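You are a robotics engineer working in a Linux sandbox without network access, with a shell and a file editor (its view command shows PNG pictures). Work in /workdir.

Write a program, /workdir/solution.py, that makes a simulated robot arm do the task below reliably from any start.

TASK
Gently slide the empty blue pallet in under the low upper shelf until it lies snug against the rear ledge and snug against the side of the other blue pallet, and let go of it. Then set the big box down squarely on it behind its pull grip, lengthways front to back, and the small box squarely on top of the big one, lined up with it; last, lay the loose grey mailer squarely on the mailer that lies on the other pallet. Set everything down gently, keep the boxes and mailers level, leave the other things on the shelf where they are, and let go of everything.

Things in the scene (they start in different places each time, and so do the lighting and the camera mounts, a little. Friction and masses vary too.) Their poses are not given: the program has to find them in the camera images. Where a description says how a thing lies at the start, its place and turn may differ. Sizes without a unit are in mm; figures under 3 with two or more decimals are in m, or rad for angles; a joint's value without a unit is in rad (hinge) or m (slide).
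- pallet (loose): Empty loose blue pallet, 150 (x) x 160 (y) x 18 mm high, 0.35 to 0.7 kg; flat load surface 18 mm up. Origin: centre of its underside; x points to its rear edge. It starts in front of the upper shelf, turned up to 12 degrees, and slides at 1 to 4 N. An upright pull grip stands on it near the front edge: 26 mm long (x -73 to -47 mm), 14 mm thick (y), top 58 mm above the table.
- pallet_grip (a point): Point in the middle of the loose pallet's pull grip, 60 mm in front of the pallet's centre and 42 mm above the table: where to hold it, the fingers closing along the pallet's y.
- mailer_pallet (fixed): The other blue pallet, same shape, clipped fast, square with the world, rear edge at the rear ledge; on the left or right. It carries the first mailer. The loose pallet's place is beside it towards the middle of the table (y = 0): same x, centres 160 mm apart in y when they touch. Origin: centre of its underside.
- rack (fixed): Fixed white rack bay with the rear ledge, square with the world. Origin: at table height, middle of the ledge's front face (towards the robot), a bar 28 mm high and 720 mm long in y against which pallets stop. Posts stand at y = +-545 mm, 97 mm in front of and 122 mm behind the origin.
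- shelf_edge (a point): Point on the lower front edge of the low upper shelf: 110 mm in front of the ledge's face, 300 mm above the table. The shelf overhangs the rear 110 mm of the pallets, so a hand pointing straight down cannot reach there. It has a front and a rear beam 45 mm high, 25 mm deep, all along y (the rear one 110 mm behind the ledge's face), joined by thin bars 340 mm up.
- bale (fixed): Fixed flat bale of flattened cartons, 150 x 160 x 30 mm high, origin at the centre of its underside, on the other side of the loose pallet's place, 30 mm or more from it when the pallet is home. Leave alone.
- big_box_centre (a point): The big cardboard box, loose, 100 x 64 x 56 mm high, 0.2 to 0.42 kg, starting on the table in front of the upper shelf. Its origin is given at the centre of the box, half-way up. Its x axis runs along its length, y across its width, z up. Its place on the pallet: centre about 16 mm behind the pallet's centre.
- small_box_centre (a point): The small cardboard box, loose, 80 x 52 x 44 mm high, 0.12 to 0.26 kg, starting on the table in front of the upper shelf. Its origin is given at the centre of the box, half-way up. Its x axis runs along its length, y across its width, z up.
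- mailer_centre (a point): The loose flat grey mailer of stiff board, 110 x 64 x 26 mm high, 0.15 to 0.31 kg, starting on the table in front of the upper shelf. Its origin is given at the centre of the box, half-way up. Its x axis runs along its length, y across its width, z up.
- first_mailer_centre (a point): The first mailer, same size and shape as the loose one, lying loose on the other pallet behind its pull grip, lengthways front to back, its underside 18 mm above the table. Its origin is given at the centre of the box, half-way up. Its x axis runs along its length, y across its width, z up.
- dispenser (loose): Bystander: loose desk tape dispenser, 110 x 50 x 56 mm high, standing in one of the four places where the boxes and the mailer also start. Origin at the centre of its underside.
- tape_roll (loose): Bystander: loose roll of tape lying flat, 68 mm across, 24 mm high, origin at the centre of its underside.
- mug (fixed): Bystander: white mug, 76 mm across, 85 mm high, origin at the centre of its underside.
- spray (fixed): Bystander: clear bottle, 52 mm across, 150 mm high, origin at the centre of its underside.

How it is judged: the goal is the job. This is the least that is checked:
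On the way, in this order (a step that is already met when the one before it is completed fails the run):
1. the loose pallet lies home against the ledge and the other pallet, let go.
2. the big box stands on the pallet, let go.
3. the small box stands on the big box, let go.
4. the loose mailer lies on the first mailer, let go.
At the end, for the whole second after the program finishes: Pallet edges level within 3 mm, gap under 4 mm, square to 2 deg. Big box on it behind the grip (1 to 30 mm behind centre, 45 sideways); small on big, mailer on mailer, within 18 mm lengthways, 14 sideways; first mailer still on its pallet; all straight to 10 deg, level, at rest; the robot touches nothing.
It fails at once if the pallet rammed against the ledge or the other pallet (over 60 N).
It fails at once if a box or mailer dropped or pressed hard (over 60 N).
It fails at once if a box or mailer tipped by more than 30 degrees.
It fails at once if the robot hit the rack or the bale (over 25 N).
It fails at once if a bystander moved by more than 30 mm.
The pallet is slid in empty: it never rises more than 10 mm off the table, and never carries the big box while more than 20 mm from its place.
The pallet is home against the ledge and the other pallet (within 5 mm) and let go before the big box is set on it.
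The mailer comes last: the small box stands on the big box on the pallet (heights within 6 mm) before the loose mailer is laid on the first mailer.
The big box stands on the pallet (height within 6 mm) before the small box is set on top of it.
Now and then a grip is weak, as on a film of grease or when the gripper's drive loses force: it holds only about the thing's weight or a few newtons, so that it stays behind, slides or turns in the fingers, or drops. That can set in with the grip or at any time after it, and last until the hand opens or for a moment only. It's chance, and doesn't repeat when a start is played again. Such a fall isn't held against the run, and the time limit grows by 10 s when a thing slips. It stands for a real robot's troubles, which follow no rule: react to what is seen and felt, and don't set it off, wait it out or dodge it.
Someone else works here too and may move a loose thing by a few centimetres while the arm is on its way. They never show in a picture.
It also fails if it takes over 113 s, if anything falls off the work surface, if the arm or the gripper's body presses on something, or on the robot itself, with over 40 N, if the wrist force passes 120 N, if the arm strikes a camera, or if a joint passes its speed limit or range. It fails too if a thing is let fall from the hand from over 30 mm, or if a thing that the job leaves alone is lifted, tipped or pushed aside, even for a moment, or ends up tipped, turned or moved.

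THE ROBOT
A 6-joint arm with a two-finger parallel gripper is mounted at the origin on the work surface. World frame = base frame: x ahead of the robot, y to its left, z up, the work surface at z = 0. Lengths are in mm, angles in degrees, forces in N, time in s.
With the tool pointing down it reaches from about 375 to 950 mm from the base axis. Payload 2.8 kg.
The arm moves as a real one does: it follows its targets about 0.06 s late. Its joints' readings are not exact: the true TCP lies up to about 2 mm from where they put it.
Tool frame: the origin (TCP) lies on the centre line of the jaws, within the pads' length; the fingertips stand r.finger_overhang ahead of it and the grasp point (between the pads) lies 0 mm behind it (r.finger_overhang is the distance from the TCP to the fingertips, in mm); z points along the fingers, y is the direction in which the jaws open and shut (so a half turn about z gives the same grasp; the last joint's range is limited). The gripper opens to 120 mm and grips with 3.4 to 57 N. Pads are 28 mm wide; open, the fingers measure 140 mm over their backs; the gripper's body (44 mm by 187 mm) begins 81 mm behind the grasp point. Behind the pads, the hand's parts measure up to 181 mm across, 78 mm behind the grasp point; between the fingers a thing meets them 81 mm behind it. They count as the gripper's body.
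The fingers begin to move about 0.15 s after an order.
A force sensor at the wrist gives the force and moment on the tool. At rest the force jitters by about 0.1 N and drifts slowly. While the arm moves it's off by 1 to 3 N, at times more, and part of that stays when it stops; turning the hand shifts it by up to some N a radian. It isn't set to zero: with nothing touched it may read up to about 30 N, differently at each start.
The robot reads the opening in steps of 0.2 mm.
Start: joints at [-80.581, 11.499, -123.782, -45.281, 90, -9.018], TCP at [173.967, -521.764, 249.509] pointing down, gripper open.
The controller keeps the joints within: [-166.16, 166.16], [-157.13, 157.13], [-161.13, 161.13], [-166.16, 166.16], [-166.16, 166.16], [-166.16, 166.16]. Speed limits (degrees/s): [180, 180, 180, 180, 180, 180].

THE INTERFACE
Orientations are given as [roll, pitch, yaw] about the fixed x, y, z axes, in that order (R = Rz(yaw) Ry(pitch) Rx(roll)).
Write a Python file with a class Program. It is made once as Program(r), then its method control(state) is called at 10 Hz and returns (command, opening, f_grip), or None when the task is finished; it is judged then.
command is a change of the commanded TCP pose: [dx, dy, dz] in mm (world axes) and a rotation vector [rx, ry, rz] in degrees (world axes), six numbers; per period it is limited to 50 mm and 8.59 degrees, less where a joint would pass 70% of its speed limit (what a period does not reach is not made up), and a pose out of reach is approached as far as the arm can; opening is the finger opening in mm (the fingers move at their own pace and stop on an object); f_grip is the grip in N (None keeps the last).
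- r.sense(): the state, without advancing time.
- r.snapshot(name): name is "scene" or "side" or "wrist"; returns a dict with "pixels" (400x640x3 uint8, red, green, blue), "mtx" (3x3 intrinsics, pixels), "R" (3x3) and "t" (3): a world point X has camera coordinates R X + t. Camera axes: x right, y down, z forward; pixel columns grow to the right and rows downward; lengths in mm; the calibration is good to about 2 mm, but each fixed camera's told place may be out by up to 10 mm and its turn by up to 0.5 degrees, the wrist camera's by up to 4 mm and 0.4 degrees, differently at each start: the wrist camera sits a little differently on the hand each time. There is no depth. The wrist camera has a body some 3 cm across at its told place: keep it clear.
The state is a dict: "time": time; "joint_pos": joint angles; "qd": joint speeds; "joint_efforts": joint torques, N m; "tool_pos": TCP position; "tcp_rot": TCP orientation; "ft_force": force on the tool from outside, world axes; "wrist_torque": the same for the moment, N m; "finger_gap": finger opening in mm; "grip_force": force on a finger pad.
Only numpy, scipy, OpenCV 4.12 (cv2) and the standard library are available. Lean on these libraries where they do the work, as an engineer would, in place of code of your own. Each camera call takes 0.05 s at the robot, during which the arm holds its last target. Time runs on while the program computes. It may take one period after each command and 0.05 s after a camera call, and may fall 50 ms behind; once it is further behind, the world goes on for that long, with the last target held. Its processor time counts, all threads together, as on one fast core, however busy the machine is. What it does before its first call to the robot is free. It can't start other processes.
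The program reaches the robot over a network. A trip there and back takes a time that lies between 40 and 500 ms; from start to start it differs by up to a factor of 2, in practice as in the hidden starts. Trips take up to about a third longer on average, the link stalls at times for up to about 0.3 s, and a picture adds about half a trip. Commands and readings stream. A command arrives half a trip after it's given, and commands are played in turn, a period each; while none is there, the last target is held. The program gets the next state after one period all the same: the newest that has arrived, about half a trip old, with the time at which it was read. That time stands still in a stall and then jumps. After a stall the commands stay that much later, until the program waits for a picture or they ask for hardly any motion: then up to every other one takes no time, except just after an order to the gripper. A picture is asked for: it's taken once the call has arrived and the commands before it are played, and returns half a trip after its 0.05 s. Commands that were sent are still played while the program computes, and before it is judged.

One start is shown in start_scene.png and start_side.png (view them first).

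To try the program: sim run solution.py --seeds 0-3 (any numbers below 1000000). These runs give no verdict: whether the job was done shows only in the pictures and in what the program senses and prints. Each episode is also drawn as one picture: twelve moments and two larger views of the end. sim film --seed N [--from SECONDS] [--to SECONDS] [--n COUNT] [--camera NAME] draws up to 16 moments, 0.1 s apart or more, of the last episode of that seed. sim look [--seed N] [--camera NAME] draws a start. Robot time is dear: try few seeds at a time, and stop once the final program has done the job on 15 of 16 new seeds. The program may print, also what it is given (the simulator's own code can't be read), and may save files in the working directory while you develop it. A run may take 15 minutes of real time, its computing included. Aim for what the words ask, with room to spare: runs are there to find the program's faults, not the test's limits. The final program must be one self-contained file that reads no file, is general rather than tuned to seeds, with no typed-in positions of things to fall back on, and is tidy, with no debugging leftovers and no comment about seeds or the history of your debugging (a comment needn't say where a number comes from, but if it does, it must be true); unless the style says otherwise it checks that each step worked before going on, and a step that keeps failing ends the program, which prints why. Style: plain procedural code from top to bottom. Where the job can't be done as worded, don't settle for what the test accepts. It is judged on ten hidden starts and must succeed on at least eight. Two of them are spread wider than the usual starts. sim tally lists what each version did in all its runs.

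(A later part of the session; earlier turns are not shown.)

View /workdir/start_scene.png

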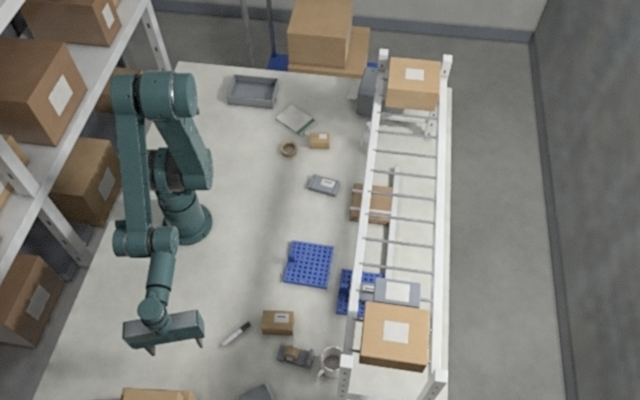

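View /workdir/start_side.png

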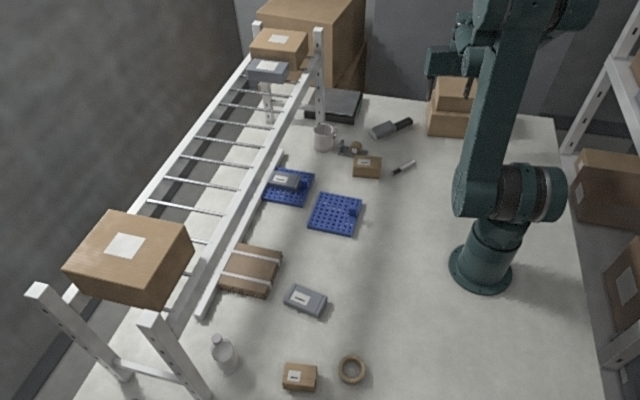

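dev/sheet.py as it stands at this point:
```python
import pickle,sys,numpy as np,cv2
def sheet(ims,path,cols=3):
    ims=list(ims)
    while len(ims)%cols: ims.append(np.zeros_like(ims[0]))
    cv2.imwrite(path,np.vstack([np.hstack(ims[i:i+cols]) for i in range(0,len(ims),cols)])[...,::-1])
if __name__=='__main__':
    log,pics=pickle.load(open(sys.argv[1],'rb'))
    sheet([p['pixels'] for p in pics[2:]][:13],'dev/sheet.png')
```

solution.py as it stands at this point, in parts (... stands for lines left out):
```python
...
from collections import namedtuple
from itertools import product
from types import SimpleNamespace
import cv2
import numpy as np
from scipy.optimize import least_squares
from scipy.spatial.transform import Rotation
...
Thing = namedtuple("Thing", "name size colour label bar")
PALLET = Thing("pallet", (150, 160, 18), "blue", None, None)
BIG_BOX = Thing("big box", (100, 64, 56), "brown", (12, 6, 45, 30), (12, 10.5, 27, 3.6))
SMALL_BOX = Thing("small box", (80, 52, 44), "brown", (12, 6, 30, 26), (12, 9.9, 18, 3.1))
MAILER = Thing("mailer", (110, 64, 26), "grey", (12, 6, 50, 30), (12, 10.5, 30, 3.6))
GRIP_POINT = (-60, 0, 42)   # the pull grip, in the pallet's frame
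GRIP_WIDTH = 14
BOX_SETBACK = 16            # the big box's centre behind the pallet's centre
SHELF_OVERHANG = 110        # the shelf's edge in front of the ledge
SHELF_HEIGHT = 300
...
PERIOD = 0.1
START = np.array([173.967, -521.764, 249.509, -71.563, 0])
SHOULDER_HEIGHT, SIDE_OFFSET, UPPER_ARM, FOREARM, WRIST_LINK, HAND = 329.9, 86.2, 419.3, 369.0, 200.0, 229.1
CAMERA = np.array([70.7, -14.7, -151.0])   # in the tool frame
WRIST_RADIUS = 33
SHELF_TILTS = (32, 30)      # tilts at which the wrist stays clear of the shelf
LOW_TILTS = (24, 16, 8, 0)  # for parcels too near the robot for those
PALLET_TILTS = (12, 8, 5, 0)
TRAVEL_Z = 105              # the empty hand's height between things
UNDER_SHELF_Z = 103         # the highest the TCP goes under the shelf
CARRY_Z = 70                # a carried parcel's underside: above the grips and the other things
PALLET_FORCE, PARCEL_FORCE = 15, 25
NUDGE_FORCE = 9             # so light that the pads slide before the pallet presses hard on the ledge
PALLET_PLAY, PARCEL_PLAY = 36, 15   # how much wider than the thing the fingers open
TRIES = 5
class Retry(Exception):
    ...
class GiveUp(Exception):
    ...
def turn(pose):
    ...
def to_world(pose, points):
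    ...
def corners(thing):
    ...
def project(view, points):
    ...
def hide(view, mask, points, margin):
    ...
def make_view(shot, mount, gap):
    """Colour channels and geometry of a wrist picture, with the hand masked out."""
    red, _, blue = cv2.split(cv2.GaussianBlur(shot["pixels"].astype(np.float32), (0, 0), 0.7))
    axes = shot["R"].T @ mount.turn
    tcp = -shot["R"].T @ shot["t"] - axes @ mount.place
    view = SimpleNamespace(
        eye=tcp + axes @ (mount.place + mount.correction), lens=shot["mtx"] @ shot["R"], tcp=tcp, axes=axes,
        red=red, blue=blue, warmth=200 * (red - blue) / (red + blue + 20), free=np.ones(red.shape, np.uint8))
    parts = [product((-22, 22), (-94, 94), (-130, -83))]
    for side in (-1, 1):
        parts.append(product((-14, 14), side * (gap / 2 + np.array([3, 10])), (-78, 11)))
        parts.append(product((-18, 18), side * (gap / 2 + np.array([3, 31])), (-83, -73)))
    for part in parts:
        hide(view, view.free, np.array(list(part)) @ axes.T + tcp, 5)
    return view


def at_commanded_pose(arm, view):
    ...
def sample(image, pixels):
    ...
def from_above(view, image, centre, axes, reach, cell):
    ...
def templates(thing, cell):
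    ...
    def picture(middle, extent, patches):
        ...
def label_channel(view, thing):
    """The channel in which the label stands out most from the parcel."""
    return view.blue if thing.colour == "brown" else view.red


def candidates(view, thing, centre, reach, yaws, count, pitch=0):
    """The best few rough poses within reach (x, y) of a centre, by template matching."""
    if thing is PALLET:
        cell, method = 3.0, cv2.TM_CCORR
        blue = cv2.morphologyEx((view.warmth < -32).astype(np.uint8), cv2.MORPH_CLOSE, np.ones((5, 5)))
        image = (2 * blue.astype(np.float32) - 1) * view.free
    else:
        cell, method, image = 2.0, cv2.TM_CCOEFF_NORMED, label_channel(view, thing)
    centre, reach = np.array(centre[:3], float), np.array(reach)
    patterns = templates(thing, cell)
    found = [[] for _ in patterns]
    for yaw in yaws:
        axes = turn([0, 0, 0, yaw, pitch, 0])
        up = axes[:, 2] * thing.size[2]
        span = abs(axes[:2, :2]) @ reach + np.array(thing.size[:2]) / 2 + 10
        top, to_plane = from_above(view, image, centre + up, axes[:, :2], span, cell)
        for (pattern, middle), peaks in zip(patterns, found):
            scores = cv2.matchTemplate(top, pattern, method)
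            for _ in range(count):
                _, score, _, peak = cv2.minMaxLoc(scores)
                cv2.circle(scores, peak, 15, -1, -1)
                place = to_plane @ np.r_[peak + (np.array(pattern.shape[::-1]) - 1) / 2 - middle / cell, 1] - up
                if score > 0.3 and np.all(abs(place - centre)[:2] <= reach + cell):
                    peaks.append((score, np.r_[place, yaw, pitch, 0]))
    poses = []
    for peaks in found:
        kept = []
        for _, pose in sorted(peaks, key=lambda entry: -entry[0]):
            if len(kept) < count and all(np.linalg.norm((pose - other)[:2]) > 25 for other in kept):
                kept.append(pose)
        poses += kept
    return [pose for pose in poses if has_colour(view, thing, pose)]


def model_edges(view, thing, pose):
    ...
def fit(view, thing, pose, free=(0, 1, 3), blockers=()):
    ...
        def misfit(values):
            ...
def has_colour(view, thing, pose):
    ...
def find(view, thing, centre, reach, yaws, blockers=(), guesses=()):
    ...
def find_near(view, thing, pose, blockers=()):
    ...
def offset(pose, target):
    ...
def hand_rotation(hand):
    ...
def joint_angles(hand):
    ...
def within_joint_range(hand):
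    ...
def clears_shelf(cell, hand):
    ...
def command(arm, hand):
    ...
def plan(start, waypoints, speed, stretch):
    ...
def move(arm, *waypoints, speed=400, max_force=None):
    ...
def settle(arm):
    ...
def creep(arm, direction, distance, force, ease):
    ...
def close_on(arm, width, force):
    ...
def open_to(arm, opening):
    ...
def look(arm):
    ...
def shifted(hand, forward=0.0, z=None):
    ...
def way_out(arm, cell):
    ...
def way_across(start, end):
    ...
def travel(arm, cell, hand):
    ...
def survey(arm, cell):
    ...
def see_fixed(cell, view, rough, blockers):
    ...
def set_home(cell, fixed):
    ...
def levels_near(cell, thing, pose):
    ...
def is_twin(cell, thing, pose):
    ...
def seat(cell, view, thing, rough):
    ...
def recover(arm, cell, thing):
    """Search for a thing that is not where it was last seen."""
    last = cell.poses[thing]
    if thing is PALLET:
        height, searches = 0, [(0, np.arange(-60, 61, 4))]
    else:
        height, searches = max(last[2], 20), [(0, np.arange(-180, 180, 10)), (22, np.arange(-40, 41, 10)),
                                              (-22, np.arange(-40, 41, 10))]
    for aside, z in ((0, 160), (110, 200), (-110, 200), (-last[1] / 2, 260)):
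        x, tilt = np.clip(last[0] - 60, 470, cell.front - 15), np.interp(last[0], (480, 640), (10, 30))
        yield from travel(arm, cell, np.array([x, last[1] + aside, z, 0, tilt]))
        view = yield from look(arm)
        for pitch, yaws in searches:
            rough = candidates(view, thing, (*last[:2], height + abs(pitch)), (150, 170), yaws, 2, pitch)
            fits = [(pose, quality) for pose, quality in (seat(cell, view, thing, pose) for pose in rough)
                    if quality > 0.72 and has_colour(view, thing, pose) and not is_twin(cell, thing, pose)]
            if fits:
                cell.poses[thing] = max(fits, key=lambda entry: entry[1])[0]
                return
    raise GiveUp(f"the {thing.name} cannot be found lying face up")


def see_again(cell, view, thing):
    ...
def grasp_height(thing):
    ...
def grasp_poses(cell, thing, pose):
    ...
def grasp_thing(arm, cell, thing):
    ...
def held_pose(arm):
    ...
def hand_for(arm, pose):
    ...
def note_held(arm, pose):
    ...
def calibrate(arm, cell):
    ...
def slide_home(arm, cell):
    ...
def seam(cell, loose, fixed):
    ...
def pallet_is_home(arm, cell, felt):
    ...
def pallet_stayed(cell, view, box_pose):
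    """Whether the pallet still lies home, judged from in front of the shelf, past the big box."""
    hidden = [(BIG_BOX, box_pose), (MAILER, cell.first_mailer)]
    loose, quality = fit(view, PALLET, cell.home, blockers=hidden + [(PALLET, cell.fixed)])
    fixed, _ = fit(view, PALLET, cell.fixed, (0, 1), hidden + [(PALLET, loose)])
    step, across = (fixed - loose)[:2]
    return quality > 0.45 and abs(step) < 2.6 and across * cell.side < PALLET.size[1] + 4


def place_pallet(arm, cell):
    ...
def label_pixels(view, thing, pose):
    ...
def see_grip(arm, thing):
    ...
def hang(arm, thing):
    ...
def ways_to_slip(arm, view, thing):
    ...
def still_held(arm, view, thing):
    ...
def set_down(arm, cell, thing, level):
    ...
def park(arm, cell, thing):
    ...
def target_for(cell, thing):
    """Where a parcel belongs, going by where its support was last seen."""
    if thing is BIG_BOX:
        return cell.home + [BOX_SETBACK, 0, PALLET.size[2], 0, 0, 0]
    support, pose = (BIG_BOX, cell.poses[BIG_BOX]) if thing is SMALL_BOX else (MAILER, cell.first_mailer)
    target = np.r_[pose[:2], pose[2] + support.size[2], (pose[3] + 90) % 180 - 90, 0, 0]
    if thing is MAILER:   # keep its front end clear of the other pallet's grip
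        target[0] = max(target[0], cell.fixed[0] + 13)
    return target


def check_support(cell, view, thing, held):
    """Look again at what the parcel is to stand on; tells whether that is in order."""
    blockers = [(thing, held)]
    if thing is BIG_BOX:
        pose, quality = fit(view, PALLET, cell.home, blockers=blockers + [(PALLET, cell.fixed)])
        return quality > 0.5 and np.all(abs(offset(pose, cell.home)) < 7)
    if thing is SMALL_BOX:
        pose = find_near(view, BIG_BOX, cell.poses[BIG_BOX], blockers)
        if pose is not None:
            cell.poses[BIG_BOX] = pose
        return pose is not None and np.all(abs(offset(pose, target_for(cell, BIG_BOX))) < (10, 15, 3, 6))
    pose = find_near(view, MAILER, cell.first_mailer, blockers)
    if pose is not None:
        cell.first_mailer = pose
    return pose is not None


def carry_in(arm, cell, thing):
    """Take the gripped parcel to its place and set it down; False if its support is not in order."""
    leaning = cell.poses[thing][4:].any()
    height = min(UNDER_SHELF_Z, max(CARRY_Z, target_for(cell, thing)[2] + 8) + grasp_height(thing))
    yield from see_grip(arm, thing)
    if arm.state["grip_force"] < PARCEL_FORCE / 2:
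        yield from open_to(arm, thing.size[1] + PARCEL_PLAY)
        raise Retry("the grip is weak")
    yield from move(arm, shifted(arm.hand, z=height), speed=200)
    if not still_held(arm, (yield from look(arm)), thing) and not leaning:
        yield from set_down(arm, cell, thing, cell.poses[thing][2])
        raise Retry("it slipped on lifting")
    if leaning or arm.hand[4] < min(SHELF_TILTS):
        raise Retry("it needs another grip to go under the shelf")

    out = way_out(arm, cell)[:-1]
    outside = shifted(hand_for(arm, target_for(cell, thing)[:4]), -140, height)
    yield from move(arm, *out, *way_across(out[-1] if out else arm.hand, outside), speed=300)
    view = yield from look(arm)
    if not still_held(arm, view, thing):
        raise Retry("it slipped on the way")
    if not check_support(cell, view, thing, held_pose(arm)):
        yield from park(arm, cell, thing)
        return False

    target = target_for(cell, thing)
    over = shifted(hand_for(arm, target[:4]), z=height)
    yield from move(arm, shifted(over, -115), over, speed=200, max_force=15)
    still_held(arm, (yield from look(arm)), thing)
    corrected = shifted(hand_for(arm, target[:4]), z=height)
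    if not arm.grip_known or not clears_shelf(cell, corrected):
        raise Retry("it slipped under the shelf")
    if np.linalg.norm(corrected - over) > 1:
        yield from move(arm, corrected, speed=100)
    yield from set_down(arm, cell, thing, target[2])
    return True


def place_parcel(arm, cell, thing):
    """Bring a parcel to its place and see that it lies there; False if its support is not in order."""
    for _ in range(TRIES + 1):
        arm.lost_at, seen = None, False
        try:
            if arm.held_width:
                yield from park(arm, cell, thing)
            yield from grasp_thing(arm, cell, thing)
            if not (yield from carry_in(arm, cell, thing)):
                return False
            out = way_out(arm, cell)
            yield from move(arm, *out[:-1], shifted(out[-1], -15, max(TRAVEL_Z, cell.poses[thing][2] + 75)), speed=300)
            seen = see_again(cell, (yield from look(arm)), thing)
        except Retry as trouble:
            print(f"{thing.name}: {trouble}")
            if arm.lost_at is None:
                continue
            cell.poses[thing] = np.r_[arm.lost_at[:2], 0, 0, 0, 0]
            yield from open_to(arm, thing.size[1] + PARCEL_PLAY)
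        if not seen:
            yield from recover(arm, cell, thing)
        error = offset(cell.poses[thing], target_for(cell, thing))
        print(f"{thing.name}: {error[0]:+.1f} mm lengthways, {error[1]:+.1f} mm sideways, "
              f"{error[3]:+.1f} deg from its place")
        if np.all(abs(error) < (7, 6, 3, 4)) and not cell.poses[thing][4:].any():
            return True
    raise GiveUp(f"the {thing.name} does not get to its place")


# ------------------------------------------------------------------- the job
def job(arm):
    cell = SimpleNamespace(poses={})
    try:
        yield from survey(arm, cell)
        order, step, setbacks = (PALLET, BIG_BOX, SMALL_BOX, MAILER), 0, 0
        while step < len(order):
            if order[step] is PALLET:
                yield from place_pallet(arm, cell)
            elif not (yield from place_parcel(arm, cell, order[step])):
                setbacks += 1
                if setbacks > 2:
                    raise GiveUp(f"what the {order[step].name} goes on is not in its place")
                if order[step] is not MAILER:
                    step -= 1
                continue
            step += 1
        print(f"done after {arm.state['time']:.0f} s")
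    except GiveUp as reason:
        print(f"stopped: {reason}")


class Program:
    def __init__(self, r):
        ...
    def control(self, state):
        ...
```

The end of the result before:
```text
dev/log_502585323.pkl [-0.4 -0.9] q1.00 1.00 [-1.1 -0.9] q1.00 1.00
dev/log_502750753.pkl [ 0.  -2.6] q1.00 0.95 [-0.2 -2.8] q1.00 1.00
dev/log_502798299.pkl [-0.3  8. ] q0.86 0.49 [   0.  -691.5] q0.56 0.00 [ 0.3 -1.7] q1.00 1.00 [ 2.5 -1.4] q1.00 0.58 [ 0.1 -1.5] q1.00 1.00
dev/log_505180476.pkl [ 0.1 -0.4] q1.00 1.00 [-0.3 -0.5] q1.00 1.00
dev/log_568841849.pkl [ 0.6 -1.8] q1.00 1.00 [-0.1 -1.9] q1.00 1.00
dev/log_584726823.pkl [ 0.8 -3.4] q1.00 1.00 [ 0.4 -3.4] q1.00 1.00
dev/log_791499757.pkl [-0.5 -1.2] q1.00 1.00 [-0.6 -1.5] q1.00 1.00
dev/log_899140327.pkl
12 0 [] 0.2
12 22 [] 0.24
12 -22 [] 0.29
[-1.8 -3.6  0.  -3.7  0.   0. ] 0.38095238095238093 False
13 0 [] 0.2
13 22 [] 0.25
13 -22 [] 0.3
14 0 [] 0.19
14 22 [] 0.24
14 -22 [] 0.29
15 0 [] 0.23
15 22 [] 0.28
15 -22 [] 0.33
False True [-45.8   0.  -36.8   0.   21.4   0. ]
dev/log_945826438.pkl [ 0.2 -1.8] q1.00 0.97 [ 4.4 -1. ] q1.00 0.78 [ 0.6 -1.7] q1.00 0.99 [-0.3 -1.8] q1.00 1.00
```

```bash
cd /workdir; cat > dev/t6.py <<'E'
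import sys,pickle,numpy as np; sys.path[:0]=['.','dev']
from solution import *
from sheet import sheet
np.set_printoptions(precision=1,suppress=True,linewidth=190)
L=pickle.load(open('dev/log_899140327.pkl','rb')); ims=[]
c=SimpleNamespace(ledge=743)
for k in (12,13,14,16):
    v=make_view(L['pics'][k][1],*L['pics'][k][2]); im=L['pics'][k][1]['pixels'].copy()
    for pitch in (22,35):
      for p in candidates(v,BIG_BOX,(684,-34,20+pitch),(150,170),np.arange(-40,41,10),2,pitch):
        s,q=seat(c,v,BIG_BOX,p); print(k,p,s,round(q,2),fit(v,BIG_BOX,fit(v,BIG_BOX,p,range(6))[0],range(6)))
        for a in project(v,to_world(p,model_edges(v,BIG_BOX,p)[0])): cv2.circle(im,tuple(np.round(a).astype(int)),0,(0,255,0) if pitch==22 else (255,0,0),-1)
    ims.append(cv2.resize(im[:250,160:560],None,fx=2,fy=2))
sheet(ims,'dev/sheet.png',2)
E
python3 dev/t6.py
```

View /workdir/dev/sheet.png

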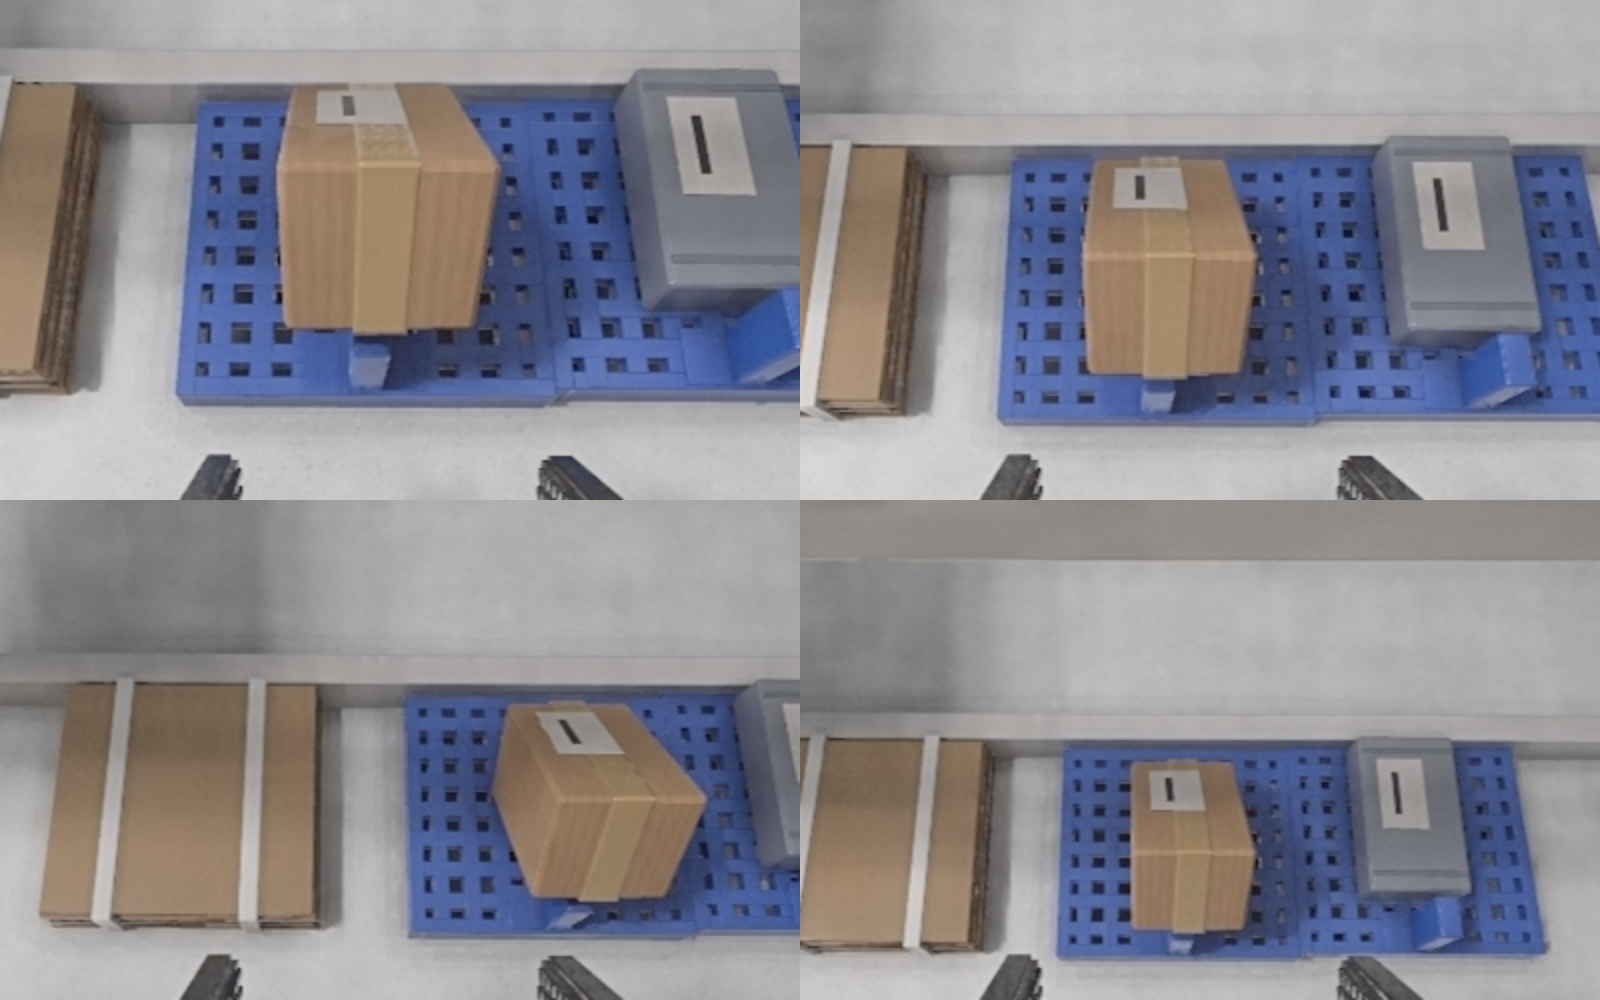

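```bash
cd /workdir; python3 - <<'E'
exec(open('dev/ed.py').read())
rep("            for _ in range(count):\n                _, score","            for _ in range(count + 4):\n                _, score")
rep('''            if len(kept) < count and all(np.linalg.norm((pose - other)[:2]) > 25 for other in kept):
                kept.append(pose)
        poses += kept
    return [pose for pose in poses if has_colour(view, thing, pose)]
''','''            if (len(kept) < count and all(np.linalg.norm((pose - other)[:2]) > 25 for other in kept)
                    and has_colour(view, thing, pose)):
                kept.append(pose)
        poses += kept
    return poses
''')
save()
E
python3 dev/t6.py | cut -c1-200
```

```text
12 [616.3 -22.   69.3   0.   22.    0. ] [648.4 -20.8  30.   -7.3   0.    0. ] 0.28 (array([607.4, -24.7,  81.6,  -1.1,  29. ,  -2.5]), np.float64(0.21814814814814812))
13 [618.2 -34.   68.6   0.   22.    0. ] [632.5 -34.2  50.   -0.2  34.7   0.5] 1.0 (array([632.5, -34.2,  50. ,  -0.2,  34.7,   0.5]), np.float64(1.0))
14 [627.4 -24.   64.9   0.   22.    0. ] [633.1 -33.7  49.9  -0.   34.1   0.3] 0.99 (array([633.1, -33.7,  49.9,  -0. ,  34.1,   0.3]), np.float64(0.9907407407407408))
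14 [638.3 -30.9  60.   10.   22.    0. ] [633.  -33.6  50.1   0.1  34.1   0.5] 0.99 (array([633. , -33.6,  50.1,   0.1,  34.1,   0.5]), np.float64(0.9907407407407408))
14 [582.6  24.6 137.  -30.   35.    0. ] [620.4 -21.5  70.9  -7.4  39.   -1.3] 0.73 (array([620.4, -21.5,  70.9,  -7.4,  39. ,  -1.3]), np.float64(0.7275213675213675))
16 [638.6 -34.   60.4   0.   22.    0. ] [632.5 -34.2  51.7   0.5  34.6   1.3] 1.0 (array([645.4, -34.6,  56.4,   0.9,  17.2,  -0.2]), np.float64(0.6305413105413105))
16 [638.6 -34.   60.4   0.   22.    0. ] [632.5 -34.2  51.7   0.5  34.6   1.3] 1.0 (array([645.4, -34.6,  56.4,   0.9,  17.2,  -0.2]), np.float64(0.6305413105413105))
16 [602.1 -32.  112.4   0.   35.    0. ] [632.8 -34.2  51.2   0.6  34.5   1.3] 1.0 (array([632.8, -34.2,  51.2,   0.6,  34.5,   1.3]), np.float64(1.0))
16 [605.4 -30.  110.1   0.   35.    0. ] [630.7 -33.8  55.2  -0.5  35.    0.6] 1.0 (array([630.7, -33.8,  55.2,  -0.5,  35. ,   0.6]), np.float64(1.0))
```

```bash
cd /workdir; python3 - <<'E'
exec(open('dev/ed.py').read())
rep('''    fixed, _ = fit(view, PALLET, cell.fixed, (0, 1), hidden + [(PALLET, loose)])
    step, across = (fixed - loose)[:2]
''','''    fixed, fixed_quality = fit(view, PALLET, cell.fixed, (0, 1), hidden + [(PALLET, loose)])
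    step, across = ((fixed if fixed_quality > 0.9 else cell.fixed) - loose)[:2]
''')
rep("abs(step) < 2.6 and","abs(step) < (2.6 if fixed_quality > 0.9 else 5) and")
sub("    blockers = [(thing, held)]","    if thing is SMALL_BOX:",'''    if thing is BIG_BOX:
        return pallet_stayed(cell, view, held)
    blockers = [(thing, held)]
''')
rep('''def check_support(''','''def in_place(cell, thing):
    pose = cell.poses[thing]
    return np.all(abs(offset(pose, target_for(cell, thing))) < (7, 6, 3, 4)) and not pose[4:].any()


def check_support(''')
sub("def place_parcel","# ------------------------------------------------------------------- the job",'''def place_parcel(arm, cell, thing):
    """Bring a parcel to its place and see that it lies there; False if its support is not in order."""
    if in_place(cell, thing):
        return True
    for _ in range(TRIES + 1):
        arm.lost_at, view = None, None
        try:
            if arm.held_width:
                yield from park(arm, cell, thing)
            yield from grasp_thing(arm, cell, thing)
            if not (yield from carry_in(arm, cell, thing)):
                return False
            out = way_out(arm, cell)
            yield from move(arm, *out[:-1], shifted(out[-1], -15, max(TRAVEL_Z, cell.poses[thing][2] + 75)), speed=300)
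            view = yield from look(arm)
        except Retry as trouble:
            print(f"{thing.name}: {trouble}")
            if arm.lost_at is None:
                continue
            cell.poses[thing] = np.r_[arm.lost_at[:2], 0, 0, 0, 0]
            yield from open_to(arm, thing.size[1] + PARCEL_PLAY)
        if view is None or not see_again(cell, view, thing):
            view = yield from recover(arm, cell, thing)
        error = offset(cell.poses[thing], target_for(cell, thing))
        print(f"{thing.name}: {error[0]:+.1f} mm lengthways, {error[1]:+.1f} mm sideways, "
              f"{error[3]:+.1f} deg from its place")
        if in_place(cell, thing):
            return thing is not BIG_BOX or pallet_stayed(cell, view, cell.poses[thing])
    raise GiveUp(f"the {thing.name} does not get to its place")


''')
rep('''"""Search for a thing that is not where it was last seen."""''','''"""Search for a thing that is not where it was last seen; gives the view that shows it."""''')
rep('''[0]
                return
    raise GiveUp(f"the {thing.name} cannot''','''[0]
                return view
    raise GiveUp(f"the {thing.name} cannot''')
rep('''                setbacks += 1
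''','''                setbacks += 1
                print(f"{order[step].name}: what it goes on is not where it should be")
''')
rep('''        yield from park(arm, cell, thing)
        return False''','''        yield from park(arm, cell, thing)
        return False''')
save()
E
cat solution.py; awk 'length>120' solution.py
```

```text
"""Slide the empty pallet home under the shelf, stack the boxes on it and the mailer on the mailer.

Everything is found with the wrist camera, by fitting models to the picture's edges; contacts are
found by feel. The job is a generator that yields one command per control period.
Lengths are in mm, angles in degrees, forces in N.
"""
from collections import namedtuple
from itertools import product
from types import SimpleNamespace

import cv2
import numpy as np
from scipy.optimize import least_squares
from scipy.spatial.transform import Rotation

cv2.setNumThreads(1)

# ---------------------------------------------------------------- the things
# A thing's pose is [x, y, z, yaw, pitch, roll] of the centre of its underside.
# label and bar are printed rectangles on the top face: (x, y, length, width).
Thing = namedtuple("Thing", "name size colour label bar")
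PALLET = Thing("pallet", (150, 160, 18), "blue", None, None)
BIG_BOX = Thing("big box", (100, 64, 56), "brown", (12, 6, 45, 30), (12, 10.5, 27, 3.6))
SMALL_BOX = Thing("small box", (80, 52, 44), "brown", (12, 6, 30, 26), (12, 9.9, 18, 3.1))
MAILER = Thing("mailer", (110, 64, 26), "grey", (12, 6, 50, 30), (12, 10.5, 30, 3.6))

GRIP_POINT = (-60, 0, 42)   # the pull grip, in the pallet's frame
GRIP_WIDTH = 14
BOX_SETBACK = 16            # the big box's centre behind the pallet's centre
SHELF_OVERHANG = 110        # the shelf's edge in front of the ledge
SHELF_HEIGHT = 300

# ------------------------------------------------------------------ the robot
# A hand pose is [x, y, z, yaw, tilt]: tilt leans the fingers forward from straight down.
PERIOD = 0.1
START = np.array([173.967, -521.764, 249.509, -71.563, 0])
SHOULDER_HEIGHT, SIDE_OFFSET, UPPER_ARM, FOREARM, WRIST_LINK, HAND = 329.9, 86.2, 419.3, 369.0, 200.0, 229.1
CAMERA = np.array([70.7, -14.7, -151.0])   # in the tool frame
WRIST_RADIUS = 33
SHELF_TILTS = (32, 30)      # tilts at which the wrist stays clear of the shelf
LOW_TILTS = (24, 16, 8, 0)  # for parcels too near the robot for those
PALLET_TILTS = (12, 8, 5, 0)
TRAVEL_Z = 105              # the empty hand's height between things
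UNDER_SHELF_Z = 103         # the highest the TCP goes under the shelf
CARRY_Z = 70                # a carried parcel's underside: above the grips and the other things
PALLET_FORCE, PARCEL_FORCE = 15, 25
NUDGE_FORCE = 9             # so light that the pads slide before the pallet presses hard on the ledge
PALLET_PLAY, PARCEL_PLAY = 36, 15   # how much wider than the thing the fingers open
TRIES = 5


class Retry(Exception):
    """A step went wrong in a way that another try may put right."""


class GiveUp(Exception):
    """The job cannot be finished."""


# -------------------------------------------------------------------- vision
def turn(pose):
    return Rotation.from_euler("ZYX", pose[3:6], degrees=True).as_matrix()


def to_world(pose, points):
    return np.asarray(points, float) @ turn(pose).T + pose[:3]


def corners(thing):
    length, width, height = thing.size
    return np.array(list(product((-length / 2, length / 2), (-width / 2, width / 2), (0, height))))


def project(view, points):
    pixels = (points - view.eye) @ view.lens.T
    return pixels[:, :2] / np.maximum(pixels[:, 2:], 1)


def hide(view, mask, points, margin):
    """Clear the outline of a convex body, and a margin in pixels, from a mask."""
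    hull = cv2.convexHull(np.round(project(view, points)).astype(np.int32))
    cv2.fillConvexPoly(mask, hull, 0)
    cv2.polylines(mask, [hull], True, 0, 2 * margin)


def make_view(shot, mount, gap):
    """Colour channels and geometry of a wrist picture, with the hand masked out."""
    red, _, blue = cv2.split(cv2.GaussianBlur(shot["pixels"].astype(np.float32), (0, 0), 0.7))
    axes = shot["R"].T @ mount.turn
    tcp = -shot["R"].T @ shot["t"] - axes @ mount.place
    view = SimpleNamespace(
        eye=tcp + axes @ (mount.place + mount.correction), lens=shot["mtx"] @ shot["R"], tcp=tcp, axes=axes,
        red=red, blue=blue, warmth=200 * (red - blue) / (red + blue + 20), free=np.ones(red.shape, np.uint8))
    parts = [product((-22, 22), (-94, 94), (-130, -83))]
    for side in (-1, 1):
        parts.append(product((-14, 14), side * (gap / 2 + np.array([3, 10])), (-78, 11)))
        parts.append(product((-18, 18), side * (gap / 2 + np.array([3, 31])), (-83, -73)))
    for part in parts:
        hide(view, view.free, np.array(list(part)) @ axes.T + tcp, 5)
    return view


def at_commanded_pose(arm, view):
    """The view as if the hand stood exactly where it was sent, for measuring what it holds."""
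    change = arm.rotation.as_matrix() @ view.axes.T
    return SimpleNamespace(**{**vars(view), "eye": arm.hand[:3] + change @ (view.eye - view.tcp),
                              "lens": view.lens @ change.T})


def sample(image, pixels):
    pixels = pixels.astype(np.float32)
    return cv2.remap(image, pixels[..., 0], pixels[..., 1], cv2.INTER_LINEAR)


def from_above(view, image, centre, axes, reach, cell):
    """Resample an image on a grid about a centre, along two axes; also gives the map from cells to world."""
    count = (2 * np.asarray(reach) / cell).astype(int) + 1
    to_plane = np.c_[axes * cell, centre - axes @ (count - 1) * cell / 2]
    warp = view.lens @ (to_plane - np.outer(view.eye, [0, 0, 1]))
    return cv2.warpPerspective(image, warp, tuple(count), flags=cv2.INTER_LINEAR | cv2.WARP_INVERSE_MAP), to_plane


def templates(thing, cell):
    """What a thing looks like from above: a pallet's rim, or a parcel's label and (for glare) its bar alone.

    Each comes with the place of its middle on the thing."""
    def picture(middle, extent, patches):
        nx, ny = (round(side / 2 / cell) for side in extent)
        x, y = np.meshgrid(middle[0] + np.arange(-nx, nx + 1) * cell, middle[1] + np.arange(-ny, ny + 1) * cell)
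        return sum(shade * np.clip((dx / 2 - abs(x - cx)) / cell + 0.5, 0, 1)
                   * np.clip((dy / 2 - abs(y - cy)) / cell + 0.5, 0, 1)
                   for shade, (cx, cy, dx, dy) in patches).astype(np.float32), np.array(middle)

    size = np.array(thing.size[:2])
    if thing is PALLET:
        image, middle = picture((0, 0), size + 18, [(-1, (0, 0, *(size + 30))), (2, (0, 0, *size)),
                                                    (-1, (0, 0, *(size - 36)))])
        return [(image / abs(image).sum(), middle)]
    return [picture((0, 0), size - 6, [(1, thing.label), (-1.1, thing.bar)]),
            picture(thing.label[:2], np.array(thing.label[2:]) - 6, [(-1, thing.bar)])]


def label_channel(view, thing):
    """The channel in which the label stands out most from the parcel."""
    return view.blue if thing.colour == "brown" else view.red


def candidates(view, thing, centre, reach, yaws, count, pitch=0):
    """The best few rough poses within reach (x, y) of a centre, by template matching."""
    if thing is PALLET:
        cell, method = 3.0, cv2.TM_CCORR
        blue = cv2.morphologyEx((view.warmth < -32).astype(np.uint8), cv2.MORPH_CLOSE, np.ones((5, 5)))
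        image = (2 * blue.astype(np.float32) - 1) * view.free
    else:
        cell, method, image = 2.0, cv2.TM_CCOEFF_NORMED, label_channel(view, thing)
    centre, reach = np.array(centre[:3], float), np.array(reach)
    patterns = templates(thing, cell)
    found = [[] for _ in patterns]
    for yaw in yaws:
        axes = turn([0, 0, 0, yaw, pitch, 0])
        up = axes[:, 2] * thing.size[2]
        span = abs(axes[:2, :2]) @ reach + np.array(thing.size[:2]) / 2 + 10
        top, to_plane = from_above(view, image, centre + up, axes[:, :2], span, cell)
        for (pattern, middle), peaks in zip(patterns, found):
            scores = cv2.matchTemplate(top, pattern, method)
            for _ in range(count + 4):
                _, score, _, peak = cv2.minMaxLoc(scores)
                cv2.circle(scores, peak, 15, -1, -1)
                place = to_plane @ np.r_[peak + (np.array(pattern.shape[::-1]) - 1) / 2 - middle / cell, 1] - up
                if score > 0.3 and np.all(abs(place - centre)[:2] <= reach + cell):
                    peaks.append((score, np.r_[place, yaw, pitch, 0]))
    poses = []
    for peaks in found:
        kept = []
        for _, pose in sorted(peaks, key=lambda entry: -entry[0]):
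            if (len(kept) < count and all(np.linalg.norm((pose - other)[:2]) > 25 for other in kept)
                    and has_colour(view, thing, pose)):
                kept.append(pose)
        poses += kept
    return poses


def model_edges(view, thing, pose):
    """Points on the thing's outline, label and bar, their directions, inner points and kinds."""
    rounding = 0.5 if thing is PALLET else 3.0
    middle = np.array([0, 0, thing.size[2] / 2])
    box = corners(thing) - rounding * np.sign(corners(thing) - middle)
    eye = turn(pose).T @ (view.eye - pose[:3])
    facing = np.c_[eye < box[0], eye > box[-1]]
    edges = []
    for i, axis in product(range(8), range(3)):
        ends = [i >> 2 & 1, i >> 1 & 1, i & 1]
        if not ends[axis] and sum(facing[k, ends[k]] for k in range(3) if k != axis) == 1:
            start, end = box[i], box[i + (4 >> axis)]
            outward = np.cross(end - start, start - eye)
            outward *= rounding * np.sign(outward @ (start - middle)) / np.linalg.norm(outward)
            edges.append((start + outward, end + outward, middle, 0))
    for kind, rectangle in ((1, thing.label), (2, thing.bar)):
        if rectangle:
            middle = np.r_[rectangle[:2], thing.size[2]]
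            ring = middle + np.array([[1, 1, 0], [-1, 1, 0], [-1, -1, 0], [1, -1, 0]]) * np.r_[rectangle[2:], 0] / 2
            edges += [(ring[k - 1], ring[k], middle, kind) for k in range(4)]
    rows = []
    for start, end, inner, kind in edges:
        length = np.linalg.norm(end - start)
        for along in np.linspace(3, length - 3, int(length / (3 if kind else 5))) if length > 8 else ():
            direction = (end - start) / length
            rows.append(np.r_[start + along * direction, direction, inner, kind])
    rows = np.array(rows)
    return rows[:, :3], rows[:, 3:6], rows[:, 6:9], rows[:, 9].astype(int)


def fit(view, thing, pose, free=(0, 1, 3), blockers=()):
    """Refine the free entries of a pose on the picture's edges; also gives the share of edges that agree."""
    pose, free = np.array(pose, float), list(free)
    mask = view.free.copy()
    for other, other_pose in blockers:
        hide(view, mask, to_world(other_pose, corners(other)), 3)
    points, directions, inner, kinds = model_edges(view, thing, pose)
    outline = {"blue": np.minimum(-view.warmth, 55), "brown": view.warmth, "grey": -3 * view.warmth}[thing.colour]
    channels = (outline, label_channel(view, thing), -label_channel(view, thing))
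    weights = np.where(kinds > 0, 1.0, np.where(points[:, 2] > 4, 0.5, 0.15))   # shadows blur the lower edges
    for reach in (7, 4, 2.5):
        pixels = project(view, to_world(pose, points))
        tangents = project(view, to_world(pose, points + directions)) - pixels
        normals = tangents[:, ::-1] * [1, -1] / np.linalg.norm(tangents, axis=1, keepdims=True)
        normals *= np.sign(np.sum(normals * (pixels - project(view, to_world(pose, inner))), axis=1))[:, None]
        steps = np.arange(-reach - 0.5, reach + 0.6, 0.25)
        lines = pixels[:, None] + normals[:, None] * steps[:, None]
        profiles = np.choose(kinds[:, None], [sample(channel, lines) for channel in channels])
        fall, steps = profiles[:, :-4] - profiles[:, 4:], steps[2:-2]
        if thing.colour == "grey":   # bluer than the table but not than a pallet; in glare, as light as its label
            fall[kinds < 2] = np.maximum(fall, -0.7 * fall)[kinds < 2]
        best = np.argmax(fall * np.exp(-0.5 * (steps / reach) ** 2), axis=1)
        near = abs(steps - steps[best, None]) <= 1
        mass = near * np.maximum(fall, 0) ** 2 + 1e-9
        targets = pixels + normals * (mass @ steps / mass.sum(axis=1))[:, None]
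        seen = sample(mask, lines).min(axis=1) > 0
        use = seen & (fall[np.arange(len(best)), best] > 3)
        if use.sum() < 20:
            return pose, 0.0

        def misfit(values):
            pose[free] = values
            return np.sum((project(view, to_world(pose, points)) - targets) * normals, axis=1)

        result = least_squares(lambda values: (weights * misfit(values))[use], pose[free],
                               loss="cauchy", f_scale=0.5, max_nfev=8)
        agree = use & (abs(misfit(result.x)) < np.where(kinds == 0, 2.0, 1.0))
    shares = [agree[kinds == kind].sum() / max(seen[kinds == kind].sum(), 0.5 * np.sum(kinds == kind))
              for kind in np.unique(kinds)]
    return pose, np.average(shares, weights=(2, 3, 1)[:len(shares)])


def has_colour(view, thing, pose):
    """Whether the plain part of a parcel's top is brown or grey, as it should be."""
    spots = [(x, y, thing.size[2]) for x in range(-24, 25, 8) for y in (-14, -20)]
    warmth = np.median(sample(view.warmth, project(view, to_world(pose, spots))[None]))
    return {"blue": True, "brown": warmth > 6, "grey": -30 < warmth < 8}[thing.colour]


def find(view, thing, centre, reach, yaws, blockers=(), guesses=()):
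    """The best-fitting level pose of a thing near a centre and its quality, or (None, 0)."""
    best = None, 0.0
    for rough in [*candidates(view, thing, centre, reach, yaws, 2), *guesses]:
        pose, quality = fit(view, thing, rough, blockers=blockers)
        if quality > max(best[1], 0.65) and has_colour(view, thing, pose):
            best = pose, quality
        if best[1] > 0.9:
            break
    return best


def find_near(view, thing, pose, blockers=()):
    """A thing's pose, given that it is within a few centimetres of where it was; None if it isn't."""
    return find(view, thing, pose, (50, 50), pose[3] + np.arange(-24, 25, 4), blockers, [pose])[0]


def offset(pose, target):
    """How far a pose is from a target: lengthways, sideways, in height and in yaw (modulo a half turn)."""
    return np.r_[turn(target).T @ (pose - target)[:3], (pose[3] - target[3] + 90) % 180 - 90]


# -------------------------------------------------------------------- motion
def hand_rotation(hand):
    return Rotation.from_euler("xyz", [180, -hand[4], hand[3]], degrees=True)


def joint_angles(hand):
    """Joints 1 to 4 and (roughly) joint 6 for a hand pose, and joint 4's distance from the base axis."""
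    axis = hand_rotation(hand).as_matrix()[:, 2]
    wrist = hand[:3] - HAND * axis
    base = np.arctan2(wrist[1], wrist[0]) - np.arcsin(min(1, SIDE_OFFSET / np.hypot(*wrist[:2])))
    outward = np.array([np.cos(base), np.sin(base), 0])
    lean = np.arctan2(axis @ outward, -axis[2])
    out = wrist @ outward - WRIST_LINK * np.cos(lean)
    up = wrist[2] - WRIST_LINK * np.sin(lean) - SHOULDER_HEIGHT
    elbow = np.arccos(np.clip((out**2 + up**2 - UPPER_ARM**2 - FOREARM**2) / (2 * UPPER_ARM * FOREARM), -1, 1))
    shoulder = np.arctan2(out, up) - np.arctan2(FOREARM * np.sin(elbow), UPPER_ARM + FOREARM * np.cos(elbow))
< truncated lines 300-649 >
...m.in_hand[:3], pose[3], arm.hand[4]]


def note_held(arm, pose):
    """Record where the held thing was seen in the hand."""
    along = turn([0, 0, 0, arm.hand[3], 0, 0]).T @ (pose[:3] - arm.hand[:3])
    arm.in_hand = np.r_[along[0], 0, along[2], arm.in_hand[3], pose[4], 0]


# ---------------------------------------------------------------- the pallet
def calibrate(arm, cell):
    """Correct the camera's place with the gripped pallet, which is centred in the jaws and flat on the table."""
    view = at_commanded_pose(arm, (yield from look(arm)))
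    pose, quality = fit(view, PALLET, fit(view, PALLET, held_pose(arm))[0], (0, 1, 2, 3))
    across = arm.rotation.as_matrix()[:, 1]
    error = across * (across @ (to_world(pose, [GRIP_POINT])[0] - arm.hand[:3])) + [0, 0, pose[2]]
    if quality > 0.8 and np.linalg.norm(error) < 7:
        arm.mount.correction = -arm.rotation.inv().apply(error)
        note_held(arm, pose - np.r_[error, 0, 0, 0])
        set_home(cell, cell.fixed - np.r_[error[:2], 0, 0, 0, 0])


def slide_home(arm, cell):
    """Slide the gripped pallet into its slot, then by feel to the other pallet and the ledge."""
    pose = held_pose(arm)
    lane = cell.home[1] - cell.side * 14
    mouth = cell.home[0] - PALLET.size[0] - 12   # where it passes in front of the other pallet and the bale
    if pose[0] < mouth + 60:
        rear = to_world(pose, corners(PALLET))[:, 0].max()
        clear = pose[:4] - [max(rear - PALLET.size[0] / 2 - mouth, 0), 0, 0, 0]
        yield from move(arm, hand_for(arm, clear), hand_for(arm, [mouth, lane, 0, 0]), speed=110, max_force=25)
        view = at_commanded_pose(arm, (yield from look(arm)))
        seen = find_near(view, PALLET, held_pose(arm), [(PALLET, cell.fixed)])
        if seen is None or np.any(abs(offset(seen, held_pose(arm))) > (7, 6, 5, 4)):
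            raise Retry("it slipped in the fingers")
        note_held(arm, seen)
        if not clears_shelf(cell, hand_for(arm, cell.home[:4]) + [0, 0, 60, 0, 0]):
            raise Retry("moved to where it can be gripped for the shelf")
        yield from move(arm, hand_for(arm, [cell.home[0] - 25, lane, 0, 0]), speed=110, max_force=25)
    yield from move(arm, hand_for(arm, cell.home[:4] - [6, cell.side * 4.5, 0, 0]), speed=60, max_force=25)
    at_side = yield from creep(arm, (0, cell.side, 0), 11, 5, ease=1.5)
    arm.force = NUDGE_FORCE
    at_ledge = yield from creep(arm, (1, 0.2 * cell.side, 0), 13, 7, ease=-3)
    return at_side and at_ledge


def seam(cell, loose, fixed):
    """The step, the gap and the skew between the two pallets' facing front corners."""
    corner = np.array([[-PALLET.size[0] / 2, cell.side * PALLET.size[1] / 2, 0]])
    step, across, _ = (to_world(fixed, corner * [1, -1, 1]) - to_world(loose, corner))[0]
    return step, across * cell.side, loose[3] - fixed[3]


def pallet_is_home(arm, cell, felt):
    """Look down on the seam between the pallets; the test is stricter if the contacts were not felt."""
    above = np.array([cell.home[0] - 88, cell.home[1] + cell.side * PALLET.size[1] / 2, 98, 0, max(PALLET_TILTS)])
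    yield from move(arm, shifted(arm.hand, z=above[2]), above, speed=300)
    view = yield from look(arm)
    if not see_again(cell, view, PALLET):
        return False
    pose = cell.poses[PALLET]
    step, gap, skew = seam(cell, pose, see_fixed(cell, view, cell.fixed, [(PALLET, pose)]))
    print(f"pallet: step {step:+.1f} mm, gap {gap:+.1f} mm, skew {skew:+.1f} deg, contacts felt: {felt}")
    if abs(step) > (2.0 if felt else 1.3) or gap > (2.0 if felt else 1.3) or abs(skew) > 1.2:
        return False
    cell.home[:2] = pose[:2]
    return True


def pallet_stayed(cell, view, box_pose):
    """Whether the pallet still lies home, judged from in front of the shelf, past the big box."""
    hidden = [(BIG_BOX, box_pose), (MAILER, cell.first_mailer)]
    loose, quality = fit(view, PALLET, cell.home, blockers=hidden + [(PALLET, cell.fixed)])
    fixed, fixed_quality = fit(view, PALLET, cell.fixed, (0, 1), hidden + [(PALLET, loose)])
    step, across = ((fixed if fixed_quality > 0.9 else cell.fixed) - loose)[:2]
    return quality > 0.45 and abs(step) < (2.6 if fixed_quality > 0.9 else 5) and across * cell.side < PALLET.size[1] + 4


def place_pallet(arm, cell):
    for _ in range(TRIES):
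        felt = None
        try:
            yield from grasp_thing(arm, cell, PALLET)
            if not arm.mount.correction.any():
                yield from calibrate(arm, cell)
            felt = yield from slide_home(arm, cell)
        except Retry as trouble:
            print(f"pallet: {trouble}")
        if arm.opening == 0:
            cell.poses[PALLET] = held_pose(arm)
            yield from open_to(arm, GRIP_WIDTH + PALLET_PLAY)
        if felt is not None and (yield from pallet_is_home(arm, cell, felt)):
            return
    raise GiveUp("the pallet does not go home")


# --------------------------------------------------------------- the parcels
def label_pixels(view, thing, pose):
    x, y, length, width = thing.label
    return project(view, to_world(pose, list(product((x - length / 2, x + length / 2),
                                                     (y - width / 2, y + width / 2), [thing.size[2]]))))


def see_grip(arm, thing):
    """Note how the parcel sits in the closed hand before it is lifted."""
    view = at_commanded_pose(arm, (yield from look(arm)))
    pose, quality = fit(view, thing, held_pose(arm))
    if quality > 0.6:
        note_held(arm, pose)
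    arm.label_at = label_pixels(view, thing, fit(view, thing, pose, (0, 1, 2, 3, 4))[0])
    arm.grip_known = True


def hang(arm, thing):
    """How far the held parcel's lowest corner is below the TCP."""
    return arm.hand[2] - to_world(held_pose(arm), corners(thing))[:, 2].min()


def ways_to_slip(arm, view, thing):
    """Starting poses for finding the held parcel: unmoved, slid, and turned about the pads."""
    expected = held_pose(arm)
    yield expected
    for drop in (0, 10, 20):
        yield from candidates(view, thing, expected[:3] - [0, 0, drop], (50, 50), [expected[3]], 1, expected[4])
    for pitch, drop in product((10, -10, 20, -20, 30, -30), (0, 7, 14)):
        start = expected + [0, 0, 0, 0, pitch, 0]
        start[:3] = arm.hand[:3] + turn(start) @ turn(expected).T @ (expected[:3] - arm.hand[:3]) - [0, 0, drop]
        yield start


def still_held(arm, view, thing):
    """See how the parcel sits in the hand now; tells whether it is still level and has not slid."""
    view = at_commanded_pose(arm, view)
    best, best_quality = None, 0.6
    for start in ways_to_slip(arm, view, thing):
        pose, quality = fit(view, thing, start, (0, 1, 2, 3, 4))
        if quality > best_quality and np.linalg.norm(pose[:3] - arm.hand[:3]) < 75:
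            best, best_quality = pose, quality
        if best_quality > 0.8:
            break
    arm.grip_known = best is not None
    if best is None:
        return False
    pixels = label_pixels(view, thing, best)
    if abs(pixels - arm.label_at).max() > 2:
        note_held(arm, best)
        arm.label_at = pixels
    return abs(arm.in_hand[0]) < 7 and hang(arm, thing) < grasp_height(thing) + 4 and abs(arm.in_hand[4]) < 4.5


def set_down(arm, cell, thing, level):
    """Lower the parcel by feel onto a surface at the given height, and let go."""
    touch = level + hang(arm, thing)
    floor = level + 18   # any lower and the fingertips would meet the surface
    doubt = 3.5 + 0.3 * abs(arm.in_hand[4]) if arm.grip_known else 30
    yield from move(arm, shifted(arm.hand, z=min(arm.hand[2], max(touch, floor) + doubt)), speed=130, max_force=12)
    yield from creep(arm, (0, 0, -1), max(arm.hand[2] - floor, 1), 4, ease=0)
    cell.poses[thing] = np.r_[held_pose(arm)[:2], level, held_pose(arm)[3], 0, 0]
    yield from open_to(arm, thing.size[1] + PARCEL_PLAY)


def park(arm, cell, thing):
    """Set the parcel down, square, in the lane that the pallet has left free."""
    spot = shifted(hand_for(arm, [cell.home[0] - PALLET.size[0] - 5, cell.home[1], 0, 0]), z=UNDER_SHELF_Z)
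    out = way_out(arm, cell)[:-1] or [shifted(arm.hand, z=UNDER_SHELF_Z)]
    yield from move(arm, *out, *way_across(out[-1], spot), speed=300)
    still_held(arm, (yield from look(arm)), thing)
    yield from set_down(arm, cell, thing, 0)


def target_for(cell, thing):
    """Where a parcel belongs, going by where its support was last seen."""
    if thing is BIG_BOX:
        return cell.home + [BOX_SETBACK, 0, PALLET.size[2], 0, 0, 0]
    support, pose = (BIG_BOX, cell.poses[BIG_BOX]) if thing is SMALL_BOX else (MAILER, cell.first_mailer)
    target = np.r_[pose[:2], pose[2] + support.size[2], (pose[3] + 90) % 180 - 90, 0, 0]
    if thing is MAILER:   # keep its front end clear of the other pallet's grip
        target[0] = max(target[0], cell.fixed[0] + 13)
    return target


def in_place(cell, thing):
    pose = cell.poses[thing]
    return np.all(abs(offset(pose, target_for(cell, thing))) < (7, 6, 3, 4)) and not pose[4:].any()


def check_support(cell, view, thing, held):
    """Look again at what the parcel is to stand on; tells whether that is in order."""
    if thing is BIG_BOX:
        return pallet_stayed(cell, view, held)
    blockers = [(thing, held)]
    if thing is SMALL_BOX:
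        pose = find_near(view, BIG_BOX, cell.poses[BIG_BOX], blockers)
        if pose is not None:
            cell.poses[BIG_BOX] = pose
        return pose is not None and np.all(abs(offset(pose, target_for(cell, BIG_BOX))) < (10, 15, 3, 6))
    pose = find_near(view, MAILER, cell.first_mailer, blockers)
    if pose is not None:
        cell.first_mailer = pose
    return pose is not None


def carry_in(arm, cell, thing):
    """Take the gripped parcel to its place and set it down; False if its support is not in order."""
    leaning = cell.poses[thing][4:].any()
    height = min(UNDER_SHELF_Z, max(CARRY_Z, target_for(cell, thing)[2] + 8) + grasp_height(thing))
    yield from see_grip(arm, thing)
    if arm.state["grip_force"] < PARCEL_FORCE / 2:
        yield from open_to(arm, thing.size[1] + PARCEL_PLAY)
        raise Retry("the grip is weak")
    yield from move(arm, shifted(arm.hand, z=height), speed=200)
    if not still_held(arm, (yield from look(arm)), thing) and not leaning:
        yield from set_down(arm, cell, thing, cell.poses[thing][2])
        raise Retry("it slipped on lifting")
    if leaning or arm.hand[4] < min(SHELF_TILTS):
        raise Retry("it needs another grip to go under the shelf")

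    out = way_out(arm, cell)[:-1]
    outside = shifted(hand_for(arm, target_for(cell, thing)[:4]), -140, height)
    yield from move(arm, *out, *way_across(out[-1] if out else arm.hand, outside), speed=300)
    view = yield from look(arm)
    if not still_held(arm, view, thing):
        raise Retry("it slipped on the way")
    if not check_support(cell, view, thing, held_pose(arm)):
        yield from park(arm, cell, thing)
        return False

    target = target_for(cell, thing)
    over = shifted(hand_for(arm, target[:4]), z=height)
    yield from move(arm, shifted(over, -115), over, speed=200, max_force=15)
    still_held(arm, (yield from look(arm)), thing)
    corrected = shifted(hand_for(arm, target[:4]), z=height)
    if not arm.grip_known or not clears_shelf(cell, corrected):
        raise Retry("it slipped under the shelf")
    if np.linalg.norm(corrected - over) > 1:
        yield from move(arm, corrected, speed=100)
    yield from set_down(arm, cell, thing, target[2])
    return True


def place_parcel(arm, cell, thing):
    """Bring a parcel to its place and see that it lies there; False if its support is not in order."""
    if in_place(cell, thing):
        return True
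    for _ in range(TRIES + 1):
        arm.lost_at, view = None, None
        try:
            if arm.held_width:
                yield from park(arm, cell, thing)
            yield from grasp_thing(arm, cell, thing)
            if not (yield from carry_in(arm, cell, thing)):
                return False
            out = way_out(arm, cell)
            yield from move(arm, *out[:-1], shifted(out[-1], -15, max(TRAVEL_Z, cell.poses[thing][2] + 75)), speed=300)
            view = yield from look(arm)
        except Retry as trouble:
            print(f"{thing.name}: {trouble}")
            if arm.lost_at is None:
                continue
            cell.poses[thing] = np.r_[arm.lost_at[:2], 0, 0, 0, 0]
            yield from open_to(arm, thing.size[1] + PARCEL_PLAY)
        if view is None or not see_again(cell, view, thing):
            view = yield from recover(arm, cell, thing)
        error = offset(cell.poses[thing], target_for(cell, thing))
        print(f"{thing.name}: {error[0]:+.1f} mm lengthways, {error[1]:+.1f} mm sideways, "
              f"{error[3]:+.1f} deg from its place")
        if in_place(cell, thing):
            return thing is not BIG_BOX or pallet_stayed(cell, view, cell.poses[thing])
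    raise GiveUp(f"the {thing.name} does not get to its place")


# ------------------------------------------------------------------- the job
def job(arm):
    cell = SimpleNamespace(poses={})
    try:
        yield from survey(arm, cell)
        order, step, setbacks = (PALLET, BIG_BOX, SMALL_BOX, MAILER), 0, 0
        while step < len(order):
            if order[step] is PALLET:
                yield from place_pallet(arm, cell)
            elif not (yield from place_parcel(arm, cell, order[step])):
                setbacks += 1
                print(f"{order[step].name}: what it goes on is not where it should be")
                if setbacks > 2:
                    raise GiveUp(f"what the {order[step].name} goes on is not in its place")
                if order[step] is not MAILER:
                    step -= 1
                continue
            step += 1
        print(f"done after {arm.state['time']:.0f} s")
    except GiveUp as reason:
        print(f"stopped: {reason}")


class Program:
    def __init__(self, r):
        shot, state = r.snapshot("wrist"), r.sense()
        axes = Rotation.from_euler("xyz", state["tcp_rot"], degrees=True).as_matrix()
        mount = SimpleNamespace(place=axes.T @ (-shot["R"].T @ shot["t"] - state["tool_pos"]),
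                                turn=shot["R"] @ axes, correction=np.zeros(3))
        self.arm = SimpleNamespace(
            robot=r, state=state, mount=mount, hand=START, rotation=hand_rotation(START), opening=120,
            force=PARCEL_FORCE, held_width=0, in_hand=None, label_at=None, grip_known=False, lost_at=None)
        self.commands = job(self.arm)

    def control(self, state):
        self.arm.state = state
        change = next(self.commands, None)
        return None if change is None else (change, self.arm.opening, self.arm.force)
    return quality > 0.45 and abs(step) < (2.6 if fixed_quality > 0.9 else 5) and across * cell.side < PALLET.size[1] + 4
```

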